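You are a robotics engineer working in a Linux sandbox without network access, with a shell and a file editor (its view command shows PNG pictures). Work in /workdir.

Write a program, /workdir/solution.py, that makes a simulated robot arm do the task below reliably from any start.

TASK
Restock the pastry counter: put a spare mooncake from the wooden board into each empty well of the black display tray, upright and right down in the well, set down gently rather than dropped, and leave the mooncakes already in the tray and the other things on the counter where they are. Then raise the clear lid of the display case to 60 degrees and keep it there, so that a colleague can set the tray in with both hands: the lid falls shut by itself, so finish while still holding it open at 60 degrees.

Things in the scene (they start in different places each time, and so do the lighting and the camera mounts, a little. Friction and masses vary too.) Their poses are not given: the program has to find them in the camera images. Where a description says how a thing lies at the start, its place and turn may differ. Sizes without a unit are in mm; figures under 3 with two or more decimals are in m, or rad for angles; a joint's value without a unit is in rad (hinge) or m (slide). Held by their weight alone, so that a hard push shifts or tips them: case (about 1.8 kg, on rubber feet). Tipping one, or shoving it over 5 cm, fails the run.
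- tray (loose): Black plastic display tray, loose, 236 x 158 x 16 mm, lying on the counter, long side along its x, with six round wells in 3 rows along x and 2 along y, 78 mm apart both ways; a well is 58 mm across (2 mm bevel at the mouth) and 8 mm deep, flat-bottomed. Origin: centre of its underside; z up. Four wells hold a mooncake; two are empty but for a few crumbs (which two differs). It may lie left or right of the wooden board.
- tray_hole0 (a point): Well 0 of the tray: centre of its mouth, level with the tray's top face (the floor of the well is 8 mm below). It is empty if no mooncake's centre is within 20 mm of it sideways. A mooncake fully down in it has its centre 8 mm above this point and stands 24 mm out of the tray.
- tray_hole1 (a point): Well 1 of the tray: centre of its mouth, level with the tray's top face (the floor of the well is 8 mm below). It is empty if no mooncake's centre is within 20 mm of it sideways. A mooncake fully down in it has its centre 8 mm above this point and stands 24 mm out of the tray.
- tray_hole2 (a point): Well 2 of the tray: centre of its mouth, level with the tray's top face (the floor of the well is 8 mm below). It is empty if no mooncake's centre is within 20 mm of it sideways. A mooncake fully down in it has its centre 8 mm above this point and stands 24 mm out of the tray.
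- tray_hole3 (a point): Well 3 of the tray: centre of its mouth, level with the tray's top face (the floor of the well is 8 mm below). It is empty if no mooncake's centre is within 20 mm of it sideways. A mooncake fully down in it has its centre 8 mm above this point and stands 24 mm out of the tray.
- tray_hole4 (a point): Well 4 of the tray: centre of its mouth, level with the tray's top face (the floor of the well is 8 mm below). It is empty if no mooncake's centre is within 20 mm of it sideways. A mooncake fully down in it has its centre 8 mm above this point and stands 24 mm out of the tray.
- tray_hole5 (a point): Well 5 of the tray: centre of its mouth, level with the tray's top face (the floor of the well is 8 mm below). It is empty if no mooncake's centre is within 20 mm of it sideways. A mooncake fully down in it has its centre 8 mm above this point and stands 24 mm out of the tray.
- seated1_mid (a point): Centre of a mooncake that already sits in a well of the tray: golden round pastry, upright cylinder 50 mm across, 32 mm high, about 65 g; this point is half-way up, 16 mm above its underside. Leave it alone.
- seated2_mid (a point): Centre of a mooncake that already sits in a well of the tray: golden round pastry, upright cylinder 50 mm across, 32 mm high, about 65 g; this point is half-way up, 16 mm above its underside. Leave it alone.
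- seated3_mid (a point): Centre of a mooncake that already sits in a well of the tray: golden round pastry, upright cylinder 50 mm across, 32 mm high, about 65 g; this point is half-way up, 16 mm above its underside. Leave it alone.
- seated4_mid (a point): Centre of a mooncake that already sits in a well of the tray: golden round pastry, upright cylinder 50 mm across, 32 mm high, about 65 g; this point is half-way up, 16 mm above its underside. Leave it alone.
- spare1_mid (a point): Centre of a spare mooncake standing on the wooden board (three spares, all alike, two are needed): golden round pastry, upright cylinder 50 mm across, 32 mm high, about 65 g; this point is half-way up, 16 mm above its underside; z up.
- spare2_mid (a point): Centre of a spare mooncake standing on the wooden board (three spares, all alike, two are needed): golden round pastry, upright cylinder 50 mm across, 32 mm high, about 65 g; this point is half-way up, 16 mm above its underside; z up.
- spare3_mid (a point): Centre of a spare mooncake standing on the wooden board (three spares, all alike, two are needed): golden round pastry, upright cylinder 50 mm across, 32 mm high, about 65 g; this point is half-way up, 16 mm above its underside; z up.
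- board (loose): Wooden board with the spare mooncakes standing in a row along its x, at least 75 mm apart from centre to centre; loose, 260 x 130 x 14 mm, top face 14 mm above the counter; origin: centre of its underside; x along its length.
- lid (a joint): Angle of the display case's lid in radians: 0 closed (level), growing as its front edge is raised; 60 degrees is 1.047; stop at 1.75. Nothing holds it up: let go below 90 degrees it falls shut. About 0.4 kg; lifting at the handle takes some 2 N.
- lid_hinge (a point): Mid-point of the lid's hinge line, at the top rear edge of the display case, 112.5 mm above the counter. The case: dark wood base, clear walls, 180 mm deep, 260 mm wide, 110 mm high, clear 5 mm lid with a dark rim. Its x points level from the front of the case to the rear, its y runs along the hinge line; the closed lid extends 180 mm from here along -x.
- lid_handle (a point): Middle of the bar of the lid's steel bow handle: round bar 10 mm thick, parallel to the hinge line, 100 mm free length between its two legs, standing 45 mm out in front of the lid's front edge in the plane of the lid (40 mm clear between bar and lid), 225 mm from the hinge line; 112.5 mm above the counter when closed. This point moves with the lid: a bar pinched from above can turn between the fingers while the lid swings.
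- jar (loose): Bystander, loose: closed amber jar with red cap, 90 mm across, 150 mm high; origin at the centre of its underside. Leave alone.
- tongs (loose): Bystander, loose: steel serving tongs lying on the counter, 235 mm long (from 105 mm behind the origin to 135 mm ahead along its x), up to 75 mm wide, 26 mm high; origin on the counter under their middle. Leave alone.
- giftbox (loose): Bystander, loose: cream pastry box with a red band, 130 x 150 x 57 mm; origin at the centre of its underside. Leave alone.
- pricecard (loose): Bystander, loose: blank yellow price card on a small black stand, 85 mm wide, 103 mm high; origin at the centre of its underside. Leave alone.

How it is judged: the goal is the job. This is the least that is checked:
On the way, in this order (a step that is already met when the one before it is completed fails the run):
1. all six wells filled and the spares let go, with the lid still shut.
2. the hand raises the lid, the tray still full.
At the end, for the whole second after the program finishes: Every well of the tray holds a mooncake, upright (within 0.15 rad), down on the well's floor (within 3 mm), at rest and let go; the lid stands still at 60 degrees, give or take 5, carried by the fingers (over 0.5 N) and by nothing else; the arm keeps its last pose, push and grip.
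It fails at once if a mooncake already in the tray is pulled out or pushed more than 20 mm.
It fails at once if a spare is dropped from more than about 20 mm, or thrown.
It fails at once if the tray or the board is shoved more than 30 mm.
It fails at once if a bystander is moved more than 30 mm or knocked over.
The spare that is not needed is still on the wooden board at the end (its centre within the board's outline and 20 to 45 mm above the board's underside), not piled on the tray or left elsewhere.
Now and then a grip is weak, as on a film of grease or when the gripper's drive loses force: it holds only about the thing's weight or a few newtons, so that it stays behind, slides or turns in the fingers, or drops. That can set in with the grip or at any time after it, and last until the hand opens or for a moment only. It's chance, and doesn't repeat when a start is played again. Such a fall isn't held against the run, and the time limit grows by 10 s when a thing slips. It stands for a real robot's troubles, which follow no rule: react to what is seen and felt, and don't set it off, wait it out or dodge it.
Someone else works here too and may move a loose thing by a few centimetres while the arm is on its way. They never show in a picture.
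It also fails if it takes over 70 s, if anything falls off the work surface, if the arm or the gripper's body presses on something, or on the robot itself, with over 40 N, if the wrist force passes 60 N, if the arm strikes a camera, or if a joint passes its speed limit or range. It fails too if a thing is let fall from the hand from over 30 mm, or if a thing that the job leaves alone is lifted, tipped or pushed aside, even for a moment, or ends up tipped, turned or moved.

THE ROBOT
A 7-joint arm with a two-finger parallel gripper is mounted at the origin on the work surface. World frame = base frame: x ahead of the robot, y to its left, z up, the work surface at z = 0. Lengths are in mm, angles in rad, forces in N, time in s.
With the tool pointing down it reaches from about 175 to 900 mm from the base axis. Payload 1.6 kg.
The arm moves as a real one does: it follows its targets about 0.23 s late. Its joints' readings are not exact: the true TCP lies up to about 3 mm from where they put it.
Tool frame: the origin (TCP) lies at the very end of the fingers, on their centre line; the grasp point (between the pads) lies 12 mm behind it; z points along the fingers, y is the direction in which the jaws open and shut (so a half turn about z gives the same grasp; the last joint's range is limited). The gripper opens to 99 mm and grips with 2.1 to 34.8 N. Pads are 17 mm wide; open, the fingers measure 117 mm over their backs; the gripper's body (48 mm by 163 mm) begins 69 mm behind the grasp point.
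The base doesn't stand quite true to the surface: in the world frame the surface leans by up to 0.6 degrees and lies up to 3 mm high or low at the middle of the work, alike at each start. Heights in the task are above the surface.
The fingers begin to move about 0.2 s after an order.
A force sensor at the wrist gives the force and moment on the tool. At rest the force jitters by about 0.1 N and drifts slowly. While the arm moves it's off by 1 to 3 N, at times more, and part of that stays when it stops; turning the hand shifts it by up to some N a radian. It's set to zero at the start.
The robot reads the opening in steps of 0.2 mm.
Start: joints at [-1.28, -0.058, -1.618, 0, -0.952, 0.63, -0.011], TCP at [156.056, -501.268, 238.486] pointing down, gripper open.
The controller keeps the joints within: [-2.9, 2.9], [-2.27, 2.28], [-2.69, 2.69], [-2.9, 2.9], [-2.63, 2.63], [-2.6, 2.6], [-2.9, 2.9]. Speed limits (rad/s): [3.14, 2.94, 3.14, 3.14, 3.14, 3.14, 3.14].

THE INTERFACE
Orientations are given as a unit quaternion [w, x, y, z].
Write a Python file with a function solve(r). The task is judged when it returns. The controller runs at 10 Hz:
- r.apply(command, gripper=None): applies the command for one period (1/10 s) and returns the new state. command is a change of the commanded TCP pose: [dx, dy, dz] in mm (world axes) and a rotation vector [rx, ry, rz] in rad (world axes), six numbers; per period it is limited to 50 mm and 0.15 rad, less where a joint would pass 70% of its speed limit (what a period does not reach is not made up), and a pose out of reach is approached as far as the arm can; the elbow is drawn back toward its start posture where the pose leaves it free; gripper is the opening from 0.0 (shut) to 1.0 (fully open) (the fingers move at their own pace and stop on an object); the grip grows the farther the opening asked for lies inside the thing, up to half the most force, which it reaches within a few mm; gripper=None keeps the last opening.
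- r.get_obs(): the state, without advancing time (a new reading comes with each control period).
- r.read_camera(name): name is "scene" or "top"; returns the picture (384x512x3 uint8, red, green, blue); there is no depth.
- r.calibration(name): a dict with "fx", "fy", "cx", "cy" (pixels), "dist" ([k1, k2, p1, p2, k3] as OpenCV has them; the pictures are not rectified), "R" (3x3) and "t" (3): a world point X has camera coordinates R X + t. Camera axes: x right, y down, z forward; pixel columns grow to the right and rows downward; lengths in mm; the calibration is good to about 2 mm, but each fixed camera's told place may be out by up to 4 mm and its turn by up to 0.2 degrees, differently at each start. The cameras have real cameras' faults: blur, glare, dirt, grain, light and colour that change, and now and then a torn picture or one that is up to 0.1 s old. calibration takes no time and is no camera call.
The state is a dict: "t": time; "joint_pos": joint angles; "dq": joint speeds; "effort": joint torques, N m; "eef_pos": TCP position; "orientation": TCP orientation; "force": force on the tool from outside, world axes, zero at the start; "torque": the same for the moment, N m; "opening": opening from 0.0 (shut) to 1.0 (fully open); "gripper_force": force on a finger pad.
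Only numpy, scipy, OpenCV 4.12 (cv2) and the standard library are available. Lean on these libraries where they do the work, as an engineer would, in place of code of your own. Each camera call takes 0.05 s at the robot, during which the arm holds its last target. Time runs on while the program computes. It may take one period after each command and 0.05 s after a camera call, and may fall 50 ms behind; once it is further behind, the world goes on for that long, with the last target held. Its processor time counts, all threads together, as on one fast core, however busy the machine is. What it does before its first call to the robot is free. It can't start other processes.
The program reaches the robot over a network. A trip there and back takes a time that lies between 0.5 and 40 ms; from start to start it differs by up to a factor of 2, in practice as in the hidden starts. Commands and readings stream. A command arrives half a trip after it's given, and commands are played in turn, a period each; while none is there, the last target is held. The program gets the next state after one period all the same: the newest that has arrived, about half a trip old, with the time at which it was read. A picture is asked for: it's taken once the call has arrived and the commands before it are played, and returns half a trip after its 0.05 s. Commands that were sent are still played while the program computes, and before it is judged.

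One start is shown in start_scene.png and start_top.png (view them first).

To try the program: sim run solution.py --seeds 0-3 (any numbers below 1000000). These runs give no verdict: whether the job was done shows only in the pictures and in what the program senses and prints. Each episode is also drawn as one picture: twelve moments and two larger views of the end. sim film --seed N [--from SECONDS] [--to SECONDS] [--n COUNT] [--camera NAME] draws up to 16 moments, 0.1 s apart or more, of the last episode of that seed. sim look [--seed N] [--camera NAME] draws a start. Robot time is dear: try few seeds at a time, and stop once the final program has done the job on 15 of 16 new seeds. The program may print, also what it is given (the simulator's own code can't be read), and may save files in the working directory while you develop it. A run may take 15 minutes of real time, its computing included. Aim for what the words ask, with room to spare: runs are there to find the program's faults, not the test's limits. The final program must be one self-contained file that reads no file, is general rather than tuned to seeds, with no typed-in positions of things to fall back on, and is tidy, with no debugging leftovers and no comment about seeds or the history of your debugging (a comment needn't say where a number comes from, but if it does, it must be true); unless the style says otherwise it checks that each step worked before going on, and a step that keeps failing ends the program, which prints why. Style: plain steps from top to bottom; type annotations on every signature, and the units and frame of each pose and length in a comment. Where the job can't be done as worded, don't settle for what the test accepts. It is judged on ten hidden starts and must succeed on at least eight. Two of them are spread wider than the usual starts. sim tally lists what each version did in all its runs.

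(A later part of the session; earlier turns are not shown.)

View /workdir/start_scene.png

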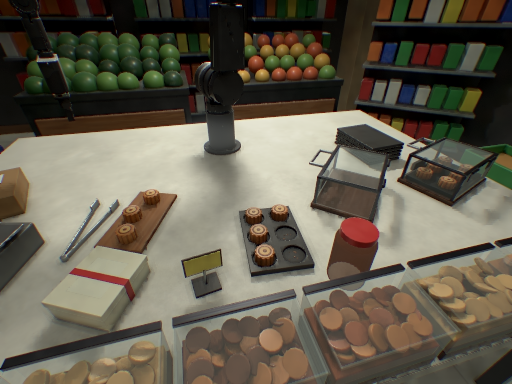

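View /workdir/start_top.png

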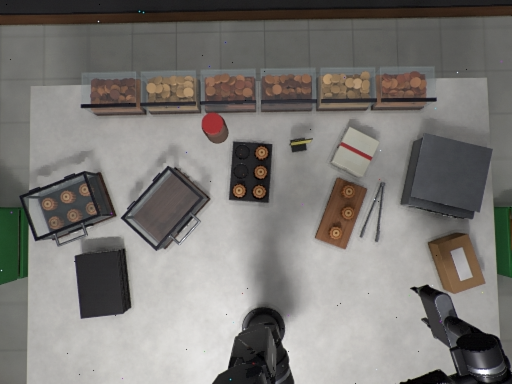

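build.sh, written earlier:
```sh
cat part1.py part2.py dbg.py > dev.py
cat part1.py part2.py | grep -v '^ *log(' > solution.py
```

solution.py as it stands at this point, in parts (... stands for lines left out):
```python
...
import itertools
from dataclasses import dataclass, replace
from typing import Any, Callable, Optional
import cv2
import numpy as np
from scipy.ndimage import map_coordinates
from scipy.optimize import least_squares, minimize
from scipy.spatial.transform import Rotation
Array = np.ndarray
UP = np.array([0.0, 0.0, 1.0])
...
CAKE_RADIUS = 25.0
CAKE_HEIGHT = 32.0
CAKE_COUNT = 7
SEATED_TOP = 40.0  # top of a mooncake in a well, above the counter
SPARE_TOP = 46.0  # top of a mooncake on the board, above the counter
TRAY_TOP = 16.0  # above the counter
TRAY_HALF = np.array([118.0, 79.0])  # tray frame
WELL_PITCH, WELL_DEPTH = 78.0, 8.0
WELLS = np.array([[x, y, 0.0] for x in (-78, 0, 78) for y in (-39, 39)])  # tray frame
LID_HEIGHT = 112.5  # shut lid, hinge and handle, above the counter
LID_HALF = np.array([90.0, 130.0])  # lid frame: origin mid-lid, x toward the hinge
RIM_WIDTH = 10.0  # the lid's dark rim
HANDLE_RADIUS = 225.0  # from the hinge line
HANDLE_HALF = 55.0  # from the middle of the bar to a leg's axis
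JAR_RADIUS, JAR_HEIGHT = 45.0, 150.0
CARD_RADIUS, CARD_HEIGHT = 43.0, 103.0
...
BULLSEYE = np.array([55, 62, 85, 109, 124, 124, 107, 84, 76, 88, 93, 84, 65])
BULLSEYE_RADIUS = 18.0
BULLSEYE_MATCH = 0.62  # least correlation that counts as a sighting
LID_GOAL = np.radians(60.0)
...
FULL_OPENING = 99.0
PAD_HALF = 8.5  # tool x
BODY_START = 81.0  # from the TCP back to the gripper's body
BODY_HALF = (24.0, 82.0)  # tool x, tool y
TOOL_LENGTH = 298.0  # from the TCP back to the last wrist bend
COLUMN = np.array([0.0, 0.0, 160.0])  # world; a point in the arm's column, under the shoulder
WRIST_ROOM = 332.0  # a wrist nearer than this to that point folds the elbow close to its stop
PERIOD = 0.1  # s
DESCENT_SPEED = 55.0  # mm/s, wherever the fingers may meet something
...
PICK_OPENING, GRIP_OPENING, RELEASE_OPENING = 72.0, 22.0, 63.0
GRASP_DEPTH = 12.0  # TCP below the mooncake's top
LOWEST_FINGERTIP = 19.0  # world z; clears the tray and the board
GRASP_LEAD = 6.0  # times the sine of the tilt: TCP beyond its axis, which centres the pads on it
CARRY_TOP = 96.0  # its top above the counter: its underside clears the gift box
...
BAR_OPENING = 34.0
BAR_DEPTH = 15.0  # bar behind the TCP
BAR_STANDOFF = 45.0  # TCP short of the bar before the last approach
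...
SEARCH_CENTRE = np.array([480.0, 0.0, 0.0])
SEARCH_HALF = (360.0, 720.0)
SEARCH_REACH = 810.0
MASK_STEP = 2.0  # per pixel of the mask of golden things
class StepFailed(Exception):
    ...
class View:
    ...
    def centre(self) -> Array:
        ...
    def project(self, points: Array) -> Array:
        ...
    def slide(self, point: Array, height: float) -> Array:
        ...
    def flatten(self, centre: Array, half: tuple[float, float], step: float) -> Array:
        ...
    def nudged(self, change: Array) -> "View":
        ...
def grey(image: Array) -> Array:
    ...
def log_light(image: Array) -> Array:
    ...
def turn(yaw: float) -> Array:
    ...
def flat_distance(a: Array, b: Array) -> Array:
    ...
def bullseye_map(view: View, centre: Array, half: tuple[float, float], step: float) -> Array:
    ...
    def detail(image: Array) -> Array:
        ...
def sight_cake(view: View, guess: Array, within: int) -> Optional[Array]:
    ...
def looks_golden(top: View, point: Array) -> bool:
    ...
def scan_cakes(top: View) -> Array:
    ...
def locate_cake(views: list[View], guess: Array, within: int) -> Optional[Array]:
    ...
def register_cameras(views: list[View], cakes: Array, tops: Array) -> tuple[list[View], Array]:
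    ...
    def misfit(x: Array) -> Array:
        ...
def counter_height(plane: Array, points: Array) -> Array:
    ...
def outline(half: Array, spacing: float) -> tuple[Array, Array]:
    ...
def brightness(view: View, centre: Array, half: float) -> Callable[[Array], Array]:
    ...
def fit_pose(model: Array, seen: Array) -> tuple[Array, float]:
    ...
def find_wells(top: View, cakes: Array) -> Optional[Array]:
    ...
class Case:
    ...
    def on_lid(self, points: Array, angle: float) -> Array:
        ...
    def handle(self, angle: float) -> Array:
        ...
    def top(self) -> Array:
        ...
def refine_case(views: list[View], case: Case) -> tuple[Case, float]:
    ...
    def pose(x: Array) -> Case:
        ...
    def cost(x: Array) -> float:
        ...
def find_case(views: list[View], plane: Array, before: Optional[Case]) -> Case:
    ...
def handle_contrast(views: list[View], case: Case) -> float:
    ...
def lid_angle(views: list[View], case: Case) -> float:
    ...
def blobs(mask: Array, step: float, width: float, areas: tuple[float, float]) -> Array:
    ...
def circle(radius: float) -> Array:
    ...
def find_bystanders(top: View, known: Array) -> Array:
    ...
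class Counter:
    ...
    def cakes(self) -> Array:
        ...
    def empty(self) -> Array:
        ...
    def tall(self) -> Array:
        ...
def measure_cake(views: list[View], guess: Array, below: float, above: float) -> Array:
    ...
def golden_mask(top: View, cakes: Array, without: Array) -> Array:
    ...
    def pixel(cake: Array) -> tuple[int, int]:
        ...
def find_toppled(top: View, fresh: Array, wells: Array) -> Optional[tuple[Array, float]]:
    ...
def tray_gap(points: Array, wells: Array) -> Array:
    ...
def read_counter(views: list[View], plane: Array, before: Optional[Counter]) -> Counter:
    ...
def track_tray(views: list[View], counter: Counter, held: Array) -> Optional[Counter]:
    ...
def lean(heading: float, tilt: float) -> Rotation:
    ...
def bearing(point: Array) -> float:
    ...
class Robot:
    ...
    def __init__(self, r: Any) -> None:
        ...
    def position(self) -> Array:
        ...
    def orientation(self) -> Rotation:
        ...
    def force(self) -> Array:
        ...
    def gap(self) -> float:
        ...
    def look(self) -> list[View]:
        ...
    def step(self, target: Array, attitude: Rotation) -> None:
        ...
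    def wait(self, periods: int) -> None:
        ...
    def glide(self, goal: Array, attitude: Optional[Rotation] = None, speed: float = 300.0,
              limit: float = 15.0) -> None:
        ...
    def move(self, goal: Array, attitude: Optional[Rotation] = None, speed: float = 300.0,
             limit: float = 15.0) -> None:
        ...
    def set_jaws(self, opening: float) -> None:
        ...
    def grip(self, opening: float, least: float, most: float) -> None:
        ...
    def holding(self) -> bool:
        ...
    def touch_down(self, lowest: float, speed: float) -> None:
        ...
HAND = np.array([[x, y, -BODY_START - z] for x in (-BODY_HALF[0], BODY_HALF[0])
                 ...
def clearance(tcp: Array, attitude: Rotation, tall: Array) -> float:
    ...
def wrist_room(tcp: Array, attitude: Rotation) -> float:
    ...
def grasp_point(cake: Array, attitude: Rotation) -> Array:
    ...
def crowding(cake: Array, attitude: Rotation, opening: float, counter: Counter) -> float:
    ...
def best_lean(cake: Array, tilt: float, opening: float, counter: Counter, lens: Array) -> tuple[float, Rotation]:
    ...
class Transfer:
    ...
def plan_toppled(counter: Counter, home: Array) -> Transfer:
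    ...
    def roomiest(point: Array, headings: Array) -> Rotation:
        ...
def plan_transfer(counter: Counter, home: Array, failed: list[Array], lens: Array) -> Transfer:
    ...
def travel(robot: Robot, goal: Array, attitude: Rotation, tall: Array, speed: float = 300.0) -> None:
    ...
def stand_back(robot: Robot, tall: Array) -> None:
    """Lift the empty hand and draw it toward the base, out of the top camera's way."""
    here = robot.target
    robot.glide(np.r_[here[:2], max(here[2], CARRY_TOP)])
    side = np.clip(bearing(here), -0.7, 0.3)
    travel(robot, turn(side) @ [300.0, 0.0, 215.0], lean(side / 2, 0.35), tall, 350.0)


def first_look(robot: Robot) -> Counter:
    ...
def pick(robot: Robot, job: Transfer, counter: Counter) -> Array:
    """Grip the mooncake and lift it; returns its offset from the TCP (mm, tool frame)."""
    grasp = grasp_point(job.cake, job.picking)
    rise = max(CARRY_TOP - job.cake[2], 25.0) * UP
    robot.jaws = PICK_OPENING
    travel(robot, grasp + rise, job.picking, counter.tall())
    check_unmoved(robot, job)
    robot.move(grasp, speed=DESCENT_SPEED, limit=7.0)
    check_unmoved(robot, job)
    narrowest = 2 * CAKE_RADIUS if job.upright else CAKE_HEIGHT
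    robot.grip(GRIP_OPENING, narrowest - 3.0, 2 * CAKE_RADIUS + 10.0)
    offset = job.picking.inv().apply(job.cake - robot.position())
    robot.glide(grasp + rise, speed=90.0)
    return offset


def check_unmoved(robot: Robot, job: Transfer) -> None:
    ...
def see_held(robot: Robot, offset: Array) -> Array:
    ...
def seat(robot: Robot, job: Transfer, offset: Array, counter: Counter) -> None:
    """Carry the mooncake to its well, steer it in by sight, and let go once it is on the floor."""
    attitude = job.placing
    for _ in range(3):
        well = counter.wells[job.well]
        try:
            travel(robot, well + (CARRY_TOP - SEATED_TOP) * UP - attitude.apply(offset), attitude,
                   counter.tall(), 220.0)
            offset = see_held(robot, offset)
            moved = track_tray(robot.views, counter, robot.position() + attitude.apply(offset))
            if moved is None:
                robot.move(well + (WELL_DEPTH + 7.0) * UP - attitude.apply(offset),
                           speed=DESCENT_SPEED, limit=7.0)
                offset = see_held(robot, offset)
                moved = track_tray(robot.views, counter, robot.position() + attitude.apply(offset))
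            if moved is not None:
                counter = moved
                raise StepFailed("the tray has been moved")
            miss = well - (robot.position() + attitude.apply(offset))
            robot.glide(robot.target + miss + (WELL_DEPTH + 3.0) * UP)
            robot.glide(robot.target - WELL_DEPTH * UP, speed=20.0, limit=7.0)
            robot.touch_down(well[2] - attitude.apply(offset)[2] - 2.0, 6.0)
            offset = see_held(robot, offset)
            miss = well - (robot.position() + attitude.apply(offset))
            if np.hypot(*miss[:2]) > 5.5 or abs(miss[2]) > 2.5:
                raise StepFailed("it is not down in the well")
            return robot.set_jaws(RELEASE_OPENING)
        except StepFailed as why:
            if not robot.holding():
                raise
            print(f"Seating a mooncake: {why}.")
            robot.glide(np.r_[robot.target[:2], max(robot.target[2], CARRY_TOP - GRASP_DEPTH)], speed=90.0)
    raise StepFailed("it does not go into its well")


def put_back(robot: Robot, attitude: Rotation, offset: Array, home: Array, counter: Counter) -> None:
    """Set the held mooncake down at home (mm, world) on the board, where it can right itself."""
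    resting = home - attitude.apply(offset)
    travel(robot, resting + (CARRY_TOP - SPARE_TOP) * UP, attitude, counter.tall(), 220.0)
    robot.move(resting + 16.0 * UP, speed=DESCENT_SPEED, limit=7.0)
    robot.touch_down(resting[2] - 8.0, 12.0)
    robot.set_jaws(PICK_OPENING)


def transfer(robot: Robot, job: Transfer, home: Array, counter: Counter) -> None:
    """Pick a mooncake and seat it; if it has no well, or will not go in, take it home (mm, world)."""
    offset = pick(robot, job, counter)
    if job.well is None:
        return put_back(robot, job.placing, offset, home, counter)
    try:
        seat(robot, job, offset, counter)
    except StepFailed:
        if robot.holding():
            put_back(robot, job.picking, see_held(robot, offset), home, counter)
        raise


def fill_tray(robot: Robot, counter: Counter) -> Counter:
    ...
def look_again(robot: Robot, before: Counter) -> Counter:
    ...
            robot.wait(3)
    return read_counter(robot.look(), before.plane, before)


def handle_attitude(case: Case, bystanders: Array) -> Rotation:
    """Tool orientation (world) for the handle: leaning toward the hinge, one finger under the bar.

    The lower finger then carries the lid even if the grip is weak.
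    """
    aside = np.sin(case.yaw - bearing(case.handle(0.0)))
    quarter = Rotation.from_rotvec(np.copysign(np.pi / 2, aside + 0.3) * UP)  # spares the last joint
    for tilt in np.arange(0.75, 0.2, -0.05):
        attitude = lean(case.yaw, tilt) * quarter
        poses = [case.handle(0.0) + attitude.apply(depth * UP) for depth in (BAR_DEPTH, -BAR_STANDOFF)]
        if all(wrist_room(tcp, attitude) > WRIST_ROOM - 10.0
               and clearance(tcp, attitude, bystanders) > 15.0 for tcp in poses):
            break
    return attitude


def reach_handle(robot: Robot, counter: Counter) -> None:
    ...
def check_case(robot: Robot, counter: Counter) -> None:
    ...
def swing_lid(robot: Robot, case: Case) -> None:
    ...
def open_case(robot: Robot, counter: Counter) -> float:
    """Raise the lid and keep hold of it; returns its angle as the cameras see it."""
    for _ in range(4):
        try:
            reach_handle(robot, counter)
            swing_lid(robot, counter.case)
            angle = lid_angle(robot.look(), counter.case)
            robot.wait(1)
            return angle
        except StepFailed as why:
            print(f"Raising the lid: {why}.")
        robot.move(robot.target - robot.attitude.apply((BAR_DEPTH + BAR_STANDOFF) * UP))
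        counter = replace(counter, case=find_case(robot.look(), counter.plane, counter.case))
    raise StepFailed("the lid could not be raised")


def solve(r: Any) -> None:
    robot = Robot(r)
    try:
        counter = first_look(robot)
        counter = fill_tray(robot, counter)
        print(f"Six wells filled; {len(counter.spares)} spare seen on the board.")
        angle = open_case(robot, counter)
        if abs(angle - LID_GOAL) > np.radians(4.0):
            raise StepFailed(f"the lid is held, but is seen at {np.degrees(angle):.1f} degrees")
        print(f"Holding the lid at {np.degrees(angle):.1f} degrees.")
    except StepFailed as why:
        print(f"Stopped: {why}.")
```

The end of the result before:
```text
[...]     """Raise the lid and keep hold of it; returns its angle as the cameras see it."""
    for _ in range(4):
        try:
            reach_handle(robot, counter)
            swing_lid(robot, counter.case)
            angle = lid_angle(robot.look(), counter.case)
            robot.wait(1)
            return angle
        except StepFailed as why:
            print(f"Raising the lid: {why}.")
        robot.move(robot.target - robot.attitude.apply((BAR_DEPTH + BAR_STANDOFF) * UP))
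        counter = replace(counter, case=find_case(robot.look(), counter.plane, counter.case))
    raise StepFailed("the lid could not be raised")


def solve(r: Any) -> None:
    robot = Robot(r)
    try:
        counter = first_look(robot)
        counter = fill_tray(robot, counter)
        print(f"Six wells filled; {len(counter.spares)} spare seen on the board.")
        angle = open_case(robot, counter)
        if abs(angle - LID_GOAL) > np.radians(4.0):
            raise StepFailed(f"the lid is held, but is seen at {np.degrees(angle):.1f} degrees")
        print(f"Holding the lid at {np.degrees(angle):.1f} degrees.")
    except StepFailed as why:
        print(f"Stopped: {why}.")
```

```bash
cd /workdir; python3 - <<'E'
def rep(a,b):
    global s
    assert s.count(a)==1,(a,s.count(a)); s=s.replace(a,b)
s=open('part2.py').read()
rep("            return robot.set_jaws(RELEASE_OPENING)\n","            robot.set_jaws(RELEASE_OPENING)\n            return\n")
rep("        return put_back(robot, job.placing, offset, home, counter)\n","        put_back(robot, job.placing, offset, home, counter)\n        return\n")
rep('''and let go once it is on the floor."""
''','''and let go once it is on the floor.

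    offset is the mooncake's place in the hand (mm, tool frame).
    """
''')
rep('''on the board, where it can right itself."""
''','''on the board, where it can right itself.

    attitude is the tool's (world); offset is the mooncake's place in the hand (mm, tool frame).
    """
''')
rep('''out of the top camera's way."""
''','''out of the top camera's way.

    tall are the points to keep clear of (mm, world).
    """
''')
rep("    here = robot.target\n","    here = robot.target  # mm, world\n")
rep('''    travel(robot, turn(side) @ [300.0, 0.0, 215.0], lean''','''    aside = turn(side) @ [300.0, 0.0, 215.0]  # mm, world
    travel(robot, aside, lean''')
rep("    resting = home - attitude.apply(offset)\n","    resting = home - attitude.apply(offset)  # TCP, mm, world\n")
rep("    grasp = grasp_point(job.cake, job.picking)\n","    grasp = grasp_point(job.cake, job.picking)  # mm, world\n")
rep("25.0) * UP\n","25.0) * UP  # mm, world\n")
rep("        well = counter.wells[job.well]\n","        well = counter.wells[job.well]  # mm, world\n")
rep("            robot.glide(robot.target + miss","            robot.glide(robot.target + miss")
rep('''            miss = well - (robot.position() + attitude.apply(offset))
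            robot.glide''','''            miss = well - (robot.position() + attitude.apply(offset))  # mm, world
            robot.glide''')
rep('''    The lower finger then carries the lid even if the grip is weak.
''','''    It leans as far as the elbow and the bystanders (mm, world) allow.
''')
rep("            robot.wait(1)\n            return angle","            robot.wait(1)  # notices a slip during the look\n            return angle")
rep('''def solve(r: Any) -> None:
''','''def solve(r: Any) -> None:
    """Look, fill the tray, raise the lid, and finish while holding it."""
''')
rep("Six wells filled; {len(counter.spares)} spare seen on the board.","Six wells filled; upright spares left on the board: {len(counter.spares)}.")
open('part2.py','w').write(s)
E
sh build.sh; sed -n 322,805p solution.py; awk 'length>115' solution.py; grep -n 'log(' solution.py
```

```text


def refine_case(views: list[View], case: Case) -> tuple[Case, float]:
    """Fit the shut lid's dark rim in both pictures; also returns the rim's mean contrast."""
    rim, normals = outline(LID_HALF - RIM_WIDTH / 2, 8.0)
    shades = [brightness(view, case.centre, 200.0) for view in views]
    sides = np.concatenate([rim + d * normals for d in (-9.0, -2.5, 2.5, 9.0)])

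    def pose(x: Array) -> Case:
        return Case(case.centre + [x[0], x[1], 0.0], case.yaw + x[2] / LID_HALF[1])

    def cost(x: Array) -> float:
        lid = pose(x)
        points = lid.centre + sides @ turn(lid.yaw).T
        light = np.array([shade(points).reshape(4, -1) for shade in shades])
        return -np.tanh(2.0 * (light[:, [0, 3]] - light[:, [1, 2]])).mean()

    fit = minimize(cost, np.zeros(3), method="Nelder-Mead", options={
        "initial_simplex": np.r_[np.zeros((1, 3)), 4.0 * np.eye(3)], "xatol": 0.2, "fatol": 1e-3})
    return pose(fit.x), -fit.fun


def find_case(views: list[View], plane: Array, before: Optional[Case]) -> Case:
    """The shut case: a dark rim of the lid's size at the lid's height.

    Its front is the side with the handle, or the same side as before if it has been seen.
    """
    step, n = 5.0, 33
    centre = SEARCH_CENTRE + (LID_HEIGHT + plane[0]) * UP
    half = (SEARCH_HALF[0] + n * step, SEARCH_HALF[1] + n * step)
    ridges = 0.0
    for view in views:
        flat = log_light(grey(view.flatten(centre, half, step)))
        dark = cv2.morphologyEx(flat, cv2.MORPH_BLACKHAT, np.ones((5, 5), np.uint8))
        ridges = ridges + np.minimum(dark, 0.3)
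    ridges = cv2.GaussianBlur(ridges, (0, 0), 0.8)
    rim, normals = outline(LID_HALF - RIM_WIDTH / 2, 4.0)
    grid = np.mgrid[-SEARCH_HALF[1]:SEARCH_HALF[1] + 1:step, -SEARCH_HALF[0]:SEARCH_HALF[0] + 1:step]
    in_reach = np.hypot(grid[0] + centre[1], grid[1] + centre[0]) < SEARCH_REACH
    peaks = []
    for yaw in np.arange(0.0, np.pi, np.radians(4.0)):
        pattern = np.zeros((2 * n + 1, 2 * n + 1), np.float32)
        for offset, weight in ((0.0, 1.0), (-18.0, -0.5), (18.0, -0.5)):
            cells = np.rint((rim + offset * normals) @ turn(yaw).T / step).astype(int) + n
            np.add.at(pattern, tuple(cells[:, 1::-1].T.clip(0, 2 * n)), weight)
        score = cv2.matchTemplate(ridges, pattern, cv2.TM_CCORR)
        _, best, _, (col, row) = cv2.minMaxLoc(score, in_reach.astype(np.uint8))
        peaks.append((best, yaw, centre + [*grid[::-1, row, col], 0.0]))
    _, yaw, middle = max(peaks, key=lambda peak: peak[0])
    middle[2] = LID_HEIGHT + counter_height(plane, middle)
    case, contrast = refine_case(views, Case(middle, yaw))
    if contrast < 0.1:
        raise StepFailed("the display case is not to be seen")
    either = (case, Case(case.centre, case.yaw - np.pi))
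    if before is None:
        return max(either, key=lambda c: handle_contrast(views, c))
    return max(either, key=lambda c: np.cos(c.yaw - before.yaw))


def handle_contrast(views: list[View], case: Case) -> float:
    """How much the pictures vary across the handle's bar and legs, where case would put them."""
    across = np.linspace(-8.0, 8.0, 7)
    bar = [[[a, s, 0.0] for s in np.linspace(-45, 45, 12)] for a in across]  # handle frame, mm
    legs = [[[[s, side * HANDLE_HALF + a, 0.0] for s in np.linspace(8, 35, 12)] for a in across]
            for side in (-1, 1)]
    points = case.handle(0.0) + np.reshape([bar, *legs], (-1, 3)) @ turn(case.yaw).T
    shades = [brightness(view, case.handle(0.0), 90.0)(points).reshape(3, 7, 12) for view in views]
    profiles = np.median(shades, axis=3)
    return float(np.minimum(np.abs(np.diff(profiles, 2, axis=2)).mean(axis=2), 0.1).mean())


def lid_angle(views: list[View], case: Case) -> float:
    """The angle at which the lid's dark rim best matches both pictures."""
    rim = outline(LID_HALF - RIM_WIDTH / 2, 8.0)[0]
    angles = np.radians(np.arange(0.0, 90.0, 0.5))
    points = np.array([case.on_lid(rim, angle) for angle in angles])
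    score = np.zeros(len(angles))
    for view in views:
        dark = cv2.morphologyEx(log_light(grey(view.image)), cv2.MORPH_BLACKHAT, np.ones((7, 7)))
        dark = cv2.GaussianBlur(np.minimum(dark, 0.4), (0, 0), 0.8)
        score += map_coordinates(dark, view.project(points)[:, ::-1].T, order=1) \
            .reshape(len(angles), -1).mean(axis=1)
    return float(angles[score.argmax()])


# ---------------------------------------------------------------- bystanders

def blobs(mask: Array, step: float, width: float, areas: tuple[float, float]) -> Array:
    """Centres (x, y in mm, world) of the patches in a mask of the search area.

    The mask has step mm a pixel; a patch is at least width mm wide, and areas bound it in mm^2.
    """
    disc = cv2.getStructuringElement(cv2.MORPH_ELLIPSE, (round(width / step) | 1,) * 2)
    solid = cv2.morphologyEx(mask.astype(np.uint8), cv2.MORPH_OPEN, disc)
    _, _, stats, centres = cv2.connectedComponentsWithStats(solid)
    area = stats[:, cv2.CC_STAT_AREA] * step ** 2
    return SEARCH_CENTRE[:2] + step * centres[(area > areas[0]) & (area < areas[1])] - SEARCH_HALF


def circle(radius: float) -> Array:
    """Points on a level circle about the origin (mm)."""
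    angles = np.linspace(0.0, 2 * np.pi, 16, endpoint=False)
    return radius * np.c_[np.cos(angles), np.sin(angles), np.zeros(16)]


def find_bystanders(top: View, known: Array) -> Array:
    """Points around the tops of the jar and the price card (mm, world).

    The jar is found by its red cap, the card by its small black stand. Patches beside the known
    points (mm, world) are other things or their shadows.
    """
    step = 4.0
    red, green, blue = top.flatten(SEARCH_CENTRE + JAR_HEIGHT * UP, SEARCH_HALF, step).transpose(2, 0, 1)
    caps = blobs((red > 1.4 * green) & (red - green > 4 * (green - blue)), step, 40.0, (2000, 9000))
    value = top.flatten(SEARCH_CENTRE, SEARCH_HALF, step).max(axis=2)
    stands = blobs(value < 0.58 * np.percentile(value, 70), step, 20.0, (800, 4500))
    points = [np.empty((0, 3))]
    for spots, radius, height in ((caps, JAR_RADIUS, JAR_HEIGHT), (stands, CARD_RADIUS, CARD_HEIGHT)):
        points += [np.r_[spot, height] + circle(radius) for spot in spots
                   if flat_distance(spot, known[:, :2]).min() > 60.0]
    return np.concatenate(points)


# ---------------------------------------------------------------- the state of the counter

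@dataclass
class Counter:
    """What lies where (all mm, world)."""
    plane: Array  # see register_cameras
    case: Case
    bystanders: Array  # points around the tops of the tall ones
    wells: Array  # where the top of a mooncake is when it sits in each well
    seated: Array  # mooncakes that are down in a well
    spares: Array  # mooncakes on the board
    strays: Array  # mooncakes anywhere else that show their face
    golden: Array  # mask of the search area: the board and whatever else has a mooncake's colour
    toppled: Optional[tuple[Array, float]]  # see find_toppled

    def cakes(self) -> Array:
        return np.concatenate([self.seated, self.spares, self.strays])

    def empty(self) -> Array:
        """Indices of the wells without a seated mooncake."""
        return np.flatnonzero(flat_distance(self.wells[:, None], self.seated).min(axis=1) > 20.0)

    def tall(self) -> Array:
        """Points around the tops of all that the hand has to keep clear of."""
        return np.r_[self.case.top(), self.bystanders]


def measure_cake(views: list[View], guess: Array, below: float, above: float) -> Array:
    """Position of a mooncake on the top camera's line of sight through guess (mm, world).

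    Its height is sought from below to above (mm) that of guess, which is kept if the scene camera
    cannot see it.
    """
    top, scene = views
    rises = np.arange(-below, above)
    line = np.array([scene.slide(top.slide(guess, guess[2] + rise), guess[2]) for rise in rises])
    score = bullseye_map(scene, guess, (80, 80), 2.0)
    along = map_coordinates(score, ((line - guess)[:, 1::-1].T + 80) / 2.0, order=1)
    best = np.argmax(along - 0.004 * np.abs(rises))
    if along[best] > BULLSEYE_MATCH - 0.05:
        guess = top.slide(guess, guess[2] + rises[best])
    cake = locate_cake(views, guess, 4)
    return guess if cake is None else cake


def golden_mask(top: View, cakes: Array, without: Array) -> Array:
    """Mask of the search area where it has the colour of cakes, less those in without (mm, world)."""
    centre = SEARCH_CENTRE + CAKE_HEIGHT * UP
    flat = cv2.blur(top.flatten(centre, SEARCH_HALF, MASK_STEP).clip(0, None), (3, 3))
    warmth = (flat[..., 0] - flat[..., 2]) / (flat.sum(axis=2) + 90.0)

    def pixel(cake: Array) -> tuple[int, int]:
        col, row = ((top.slide(cake, centre[2]) - centre)[:2] + SEARCH_HALF) / MASK_STEP
        return round(col), round(row)

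    pastry = np.median([cv2.getRectSubPix(warmth, (19, 19), pixel(cake)).mean() for cake in cakes])
    mask = (warmth > (pastry + np.median(warmth)) / 2).astype(np.uint8)
    for cake in without:
        cv2.circle(mask, pixel(cake), round((CAKE_RADIUS + 4.0) / MASK_STEP), 0, -1)
    return cv2.morphologyEx(mask, cv2.MORPH_OPEN, np.ones((7, 7)))


def find_toppled(top: View, fresh: Array, wells: Array) -> Optional[tuple[Array, float]]:
    """A mooncake on its side, in a mask of newly golden places.

    Returns the point that stands in for its top when it is gripped (mm, world) and the direction
    of its axis, which its flutes follow.
    """
    for spot in blobs(fresh, MASK_STEP, 20.0, (900, 3000)):
        spot = np.r_[spot, CAKE_HEIGHT]
        if np.hypot(*spot[:2]) > SEARCH_REACH:
            continue
        patch = grey(top.flatten(spot, (13, 13), 1.0))
        slope = cv2.Sobel(patch, -1, 1, 0) + 1j * cv2.Sobel(patch, -1, 0, 1)
        axis = float(np.angle(-(slope[2:-2, 2:-2] ** 2).sum()) / 2)
        under = 0.0 if tray_gap(spot, wells) > 0.0 else TRAY_TOP - WELL_DEPTH / 2
        return top.slide(spot, under + CAKE_RADIUS) + (GRASP_DEPTH - 5.0) * UP, axis
    return None


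def tray_gap(points: Array, wells: Array) -> Array:
    """How far (mm) points lie outside the outline of the tray with these wells (mm, world)."""
    origin, yaw = fit_pose(WELLS, wells)
    return (np.abs((points - origin) @ turn(yaw))[..., :2] - TRAY_HALF).max(axis=-1)


def read_counter(views: list[View], plane: Array, before: Optional[Counter]) -> Counter:
    """Find everything, with the hand out of the way; before is the last such reading."""
    top = views[0]
    seen = scan_cakes(top)
    wells = find_wells(top, seen)
    if not len(seen) or (wells is None and before is None):
        raise StepFailed("the tray is not to be seen")
    if wells is None:  # a fallen mooncake can hide seated ones
        wells = before.wells
    for well in wells[flat_distance(wells[:, None], seen).min(axis=1) > 40.0]:  # empty, or in glare?
        cake = locate_cake(views, top.slide(well, SEATED_TOP + counter_height(plane, well)), 5)
        if cake is not None and looks_golden(top, cake):
            seen = np.r_[seen, [top.slide(cake, SEATED_TOP)]]
    in_tray = tray_gap(seen, wells) < CAKE_RADIUS
    likely = counter_height(plane, seen) + np.where(in_tray, SEATED_TOP, SPARE_TOP)
    cakes = np.array([measure_cake(views, top.slide(cake, z), 20.0, 40.0) for cake, z in zip(seen, likely)])
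    tops = cakes[:, 2] - counter_height(plane, cakes)
    gaps = flat_distance(cakes[:, None], wells).min(axis=1)
    seated = (gaps < 8.0) & (tops < SEATED_TOP + np.where(gaps < 3.0, 10.0, 2.5))
    spare = ~in_tray & (np.abs(tops - SPARE_TOP) < 3.0)
    if seated.sum() < 2:
        raise StepFailed("the mooncakes in the tray are not to be seen")
    origin, yaw = fit_pose(WELLS[flat_distance(cakes[seated, None], wells).argmin(axis=1)], cakes[seated])
    wells = origin + WELLS @ turn(yaw).T
    golden, toppled = golden_mask(top, cakes, cakes[~spare]), None
    if before is not None and len(cakes) < CAKE_COUNT:
        fresh = golden_mask(top, cakes, cakes) > cv2.dilate(before.golden, np.ones((5, 5)))
        golden, toppled = before.golden, find_toppled(top, fresh, wells)
    case = find_case(views, plane, before and before.case)
    return Counter(plane, case, find_bystanders(top, np.r_[wells, cakes, case.top()]), wells,
                   cakes[seated], cakes[spare], cakes[~seated & ~spare], golden, toppled)


def track_tray(views: list[View], counter: Counter, held: Array) -> Optional[Counter]:
    """The counter with the tray where it is now, or None if the tray is not seen to have moved.

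    It goes by the seated mooncakes that show past the hand and the one held at held (mm, world).
    """
    step, half, centre = 2.0, 200, counter.seated.mean(axis=0)
    score = 0.0
    for view in views:
        matches = bullseye_map(view, centre, (half, half), step)
        pixel = np.rint(((view.slide(held, centre[2]) - centre)[:2] + half) / step)
        cv2.circle(matches, (int(pixel[0]), int(pixel[1])), round(CAKE_RADIUS / step), 0.0, -1)
        score = np.maximum(score, cv2.dilate(matches, np.ones((2, 2))) - 0.4)
    shifts = np.mgrid[-60:61:step, -60:61:step, 0:1].reshape(3, -1).T
    options = []
    for yaw in np.linspace(-0.4, 0.4, 27):
        moved = (counter.seated - centre) @ turn(yaw).T + shifts[:, None]
        cols, rows = np.rint((moved[..., :2] + half) / step).astype(int).T
        total = score[rows, cols].sum(axis=0) - 0.002 * np.linalg.norm(shifts, axis=1) - 0.3 * abs(yaw)
        options.append((total.max(), centre + moved[total.argmax()]))
    found = [locate_cake(views, guess, 5) for guess in max(options, key=lambda option: option[0])[1]]
    old = counter.seated[[cake is not None for cake in found]]
    new = np.reshape([cake for cake in found if cake is not None], (-1, 3))
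    if len(new) < 2 or np.median(flat_distance(old, new)) < 2.0:
        return None
    new[:, 2] = old[:, 2]
    origin, yaw = fit_pose(old, new)
    if len(new) > 3:  # the worst fit may be of a mooncake that is half hidden
        best = np.argsort(flat_distance(origin + old @ turn(yaw).T, new))[:-1]
        origin, yaw = fit_pose(old[best], new[best])
    return replace(counter, wells=origin + counter.wells @ turn(yaw).T,
                   seated=origin + counter.seated @ turn(yaw).T)


# ---------------------------------------------------------------- the arm

def lean(heading: float, tilt: float) -> Rotation:
    """Tool orientation (world): fingers tilt from straight down toward heading, jaws level."""
    return Rotation.from_euler("ZY", [heading, np.pi - tilt])


def bearing(point: Array) -> float:
    """Direction of a point (mm, world) from the base's axis."""
    return float(np.arctan2(point[1], point[0]))


class Robot:
    """Smooth, guarded moves and steady pictures. Poses are the TCP's: mm, world."""

    def __init__(self, r: Any) -> None:
        self.r = r
        self.state = r.get_obs()
        self.target = self.position()
        self.attitude = self.orientation()
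        self.jaws = FULL_OPENING  # opening asked for, mm
        self.wide = FULL_OPENING  # opening before the present grip, mm
        self.least_gap = 0.0  # mm; jaws closer than this have lost what they held
        self.views = []
        for name in ("top", "scene"):
            c = r.calibration(name)
            matrix = np.array([[c["fx"], 0, c["cx"]], [0, c["fy"], c["cy"]], [0, 0, 1]])
            self.views.append(View(matrix, *(np.array(c[k]) for k in ("dist", "R", "t")), np.empty(0)))

    def position(self) -> Array:
        return np.array(self.state["eef_pos"])

    def orientation(self) -> Rotation:
        return Rotation.from_quat(self.state["orientation"], scalar_first=True)

    def force(self) -> Array:
        return np.array(self.state["force"])

    def gap(self) -> float:
        """Opening of the jaws, mm."""
        return self.state["opening"] * FULL_OPENING

    def look(self) -> list[View]:
        """Top and scene views; the median of three pictures is free of tears and less grainy."""
        for view, name in zip(self.views, ("top", "scene")):
            a, b, c = (self.r.read_camera(name) for _ in range(3))
            view.image = cv2.max(cv2.min(a, b), cv2.min(cv2.max(a, b), c)).astype(np.float32)
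        self.state = self.r.get_obs()
        return self.views

    def step(self, target: Array, attitude: Rotation) -> None:
        """Command a pose for one period."""
        command = np.r_[target - self.target, (attitude * self.attitude.inv()).as_rotvec()]
        self.state = self.r.apply(command, self.jaws / FULL_OPENING)
        self.target, self.attitude = target, attitude
        if self.gap() < self.least_gap:
            self.least_gap, self.jaws = 0.0, self.wide
            self.step(np.r_[target[:2], max(target[2], self.position()[2] + 5.0)], attitude)
            raise StepFailed("it slipped out of the fingers")

    def wait(self, periods: int) -> None:
        for _ in range(periods):
            self.step(self.target, self.attitude)

    def glide(self, goal: Array, attitude: Optional[Rotation] = None, speed: float = 300.0,
              limit: float = 15.0) -> None:
        """Command a straight move at a mean speed (mm/s); back off from a force over limit (N)."""
        start, first, rest = self.target, self.attitude, self.force()
        spin = ((first if attitude is None else attitude) * first.inv()).as_rotvec()
        length = np.linalg.norm(goal - start)
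        twist = abs(spin[2] - (bearing(goal) - bearing(start)))  # left to the wrist's joints
        duration = max(length / speed + 1.1 * twist, np.sqrt(length / 250.0),
                       np.linalg.norm(spin) / 0.65, twist / 0.5, PERIOD)
        for u in np.linspace(0.0, 1.0, int(np.ceil(duration / PERIOD)) + 1)[1:]:
            share = u * u * (3.0 - 2.0 * u)
            self.step(start + share * (goal - start), Rotation.from_rotvec(share * spin) * first)
            if np.linalg.norm(self.force() - rest) > limit:
                self.step(self.position() + 8.0 * (start - goal) / max(length, 1.0), self.attitude)
                self.wait(5)
                self.target, self.attitude = self.position(), self.orientation()
                raise StepFailed("the hand met something on its way")

    def move(self, goal: Array, attitude: Optional[Rotation] = None, speed: float = 300.0,
             limit: float = 15.0) -> None:
        """Glide to a pose, come to rest, and make up for what the controller left out."""
        attitude = self.attitude if attitude is None else attitude
        for _ in range(3):
            self.glide(goal, attitude, speed, limit)
            self.wait(2)
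            for _ in range(8):
                before = self.position()
                self.wait(1)
                if np.linalg.norm(self.position() - before) < 0.5:
                    break
            turned = (attitude * self.orientation().inv()).magnitude()
            if np.linalg.norm(goal - self.position()) < 3.0 and turned < 0.02:
                return
            self.target, self.attitude = self.position(), self.orientation()
        raise StepFailed("the arm does not reach its pose")

    def set_jaws(self, opening: float) -> None:
        """Open or shut the jaws (mm) and wait until they stand."""
        self.jaws, self.least_gap = opening, 0.0
        self.wait(3)
        for _ in range(10):
            before = self.gap()
            self.wait(1)
            if abs(self.gap() - before) < 0.5:
                break

    def grip(self, opening: float, least: float, most: float) -> None:
        """Shut the jaws toward opening on a thing least to most wide (mm), and watch for its loss."""
        self.wide = self.jaws
        self.set_jaws(opening)
        if not least < self.gap() < most:
            self.set_jaws(self.wide)
            raise StepFailed("the fingers did not close on it")
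        self.least_gap = least - 3.0

    def holding(self) -> bool:
        return self.least_gap > 0.0

    def touch_down(self, lowest: float, speed: float) -> None:
        """Creep down (mm/s) until the load rests on something or the TCP is at z = lowest (mm)."""
        rest = self.force()[2]
        while self.position()[2] > lowest and self.target[2] > lowest - 6.0:
            self.step(self.target - speed * PERIOD * UP, self.attitude)
            if self.force()[2] - rest > 3.0:
                self.step(np.r_[self.target[:2], self.position()[2] + 0.3], self.attitude)
                break
        self.wait(2)


# ---------------------------------------------------------------- choosing poses

# Points on the gripper's body and wrist (mm, tool frame).
HAND = np.array([[x, y, -BODY_START - z] for x in (-BODY_HALF[0], BODY_HALF[0])
                 for y in np.linspace(-BODY_HALF[1], BODY_HALF[1], 9) for z in (0.0, 25.0, 50.0, 80.0)]
                + [[x, y, -z] for x in (-10.0, 10.0) for y in (-48.0, 0.0, 48.0) for z in (0.0, 40.0)])


def clearance(tcp: Array, attitude: Rotation, tall: Array) -> float:
    """Least distance (mm) from the hand to columns that rise to the tall points (mm, world)."""
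    apart = (tcp + attitude.apply(HAND))[:, None] - tall
    apart[..., 2] = apart[..., 2].clip(0.0, None)
    return float(np.linalg.norm(apart, axis=2).min(initial=np.inf))


def wrist_room(tcp: Array, attitude: Rotation) -> float:
    """Distance (mm) from the arm's column to the wrist at a tool pose (mm, world)."""
    return float(np.linalg.norm(tcp - attitude.apply(TOOL_LENGTH * UP) - COLUMN))


def grasp_point(cake: Array, attitude: Rotation) -> Array:
    """Where the TCP goes to hold a mooncake at a tool orientation (mm, world)."""
    fingers = attitude.apply(UP)
    leaning = fingers * [1.0, 1.0, 0.0]
    lowest = LOWEST_FINGERTIP + PAD_HALF * np.linalg.norm(leaning)
    return cake + GRASP_LEAD * leaning - min(GRASP_DEPTH, cake[2] - lowest) * UP


def crowding(cake: Array, attitude: Rotation, opening: float, counter: Counter) -> float:
    """Cost of a grasp at cake (mm, world) with the jaws opening mm wide: 0 if it has room to spare."""
    tcp, others, tall = grasp_point(cake, attitude), counter.cakes(), counter.tall()
    others = others[flat_distance(others, cake) > CAKE_RADIUS]
    tall = tall[np.argsort(flat_distance(tall, cake))[:50]]
    backs = [[x, y * (opening / 2 + 10.0), 0.0] for x in (-PAD_HALF, PAD_HALF) for y in (-1, 1)]
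    finger_room = flat_distance((tcp + attitude.apply(backs))[:, None], others).min() - CAKE_RADIUS
    shortfalls = np.array([(12.0 - finger_room) / 6.0,
                           (WRIST_ROOM - wrist_room(tcp, attitude)) / 8.0,
                           (30.0 - clearance(tcp, attitude, tall)) / 5.0]).clip(0.0, None)
    return float(shortfalls @ shortfalls)


def best_lean(cake: Array, tilt: float, opening: float, counter: Counter, lens: Array) -> tuple[float, Rotation]:
    """Cost and tool orientation of the best grasp at cake (mm, world) with a given tilt.

    The hand leans so that the top camera's lens (mm, world) sees past it to the bullseye.
    """
    options = []
    for heading in bearing(cake) / 2 + np.linspace(-0.75, 0.75, 11):
        attitude = lean(heading, tilt)
        face, sight = attitude.inv().apply([cake - grasp_point(cake, attitude), lens - cake])  # tool frame
        in_view = abs(face[0] - sight[0] * (BODY_START + face[2]) / sight[2]) - BODY_HALF[0]
        options.append((crowding(cake, attitude, opening, counter) + (max(26.0 - in_view, 0.0) / 8.0) ** 2
                        + 3.0 * (heading - 0.7 * bearing(cake)) ** 2, attitude))
    return min(options, key=lambda option: option[0])


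@dataclass
class Transfer:
    """A move of one mooncake. The hand tilts alike at both ends, so an upright one stays upright."""
    cake: Array  # mm, world
    upright: bool
    well: Optional[int]  # index into Counter.wells; None puts it back on the board
    picking: Rotation  # tool orientation, world
    placing: Rotation  # tool orientation, world


def plan_toppled(counter: Counter, home: Array) -> Transfer:
    """Take a toppled mooncake from straight above, along or across its axis, to home (mm, world)."""
    cake, axis = counter.toppled

    def roomiest(point: Array, headings: Array) -> Rotation:
        near = (headings - bearing(point) + np.pi / 2) % np.pi - np.pi / 2 + bearing(point)
        return min((lean(heading, 0.0) for heading in near),
                   key=lambda attitude: crowding(point, attitude, PICK_OPENING, counter))

    return Transfer(cake, False, None, roomiest(cake, axis + np.array([np.pi / 2, 0.0])),
126:    return np.log(image.clip(0, None) + 10.0)
```

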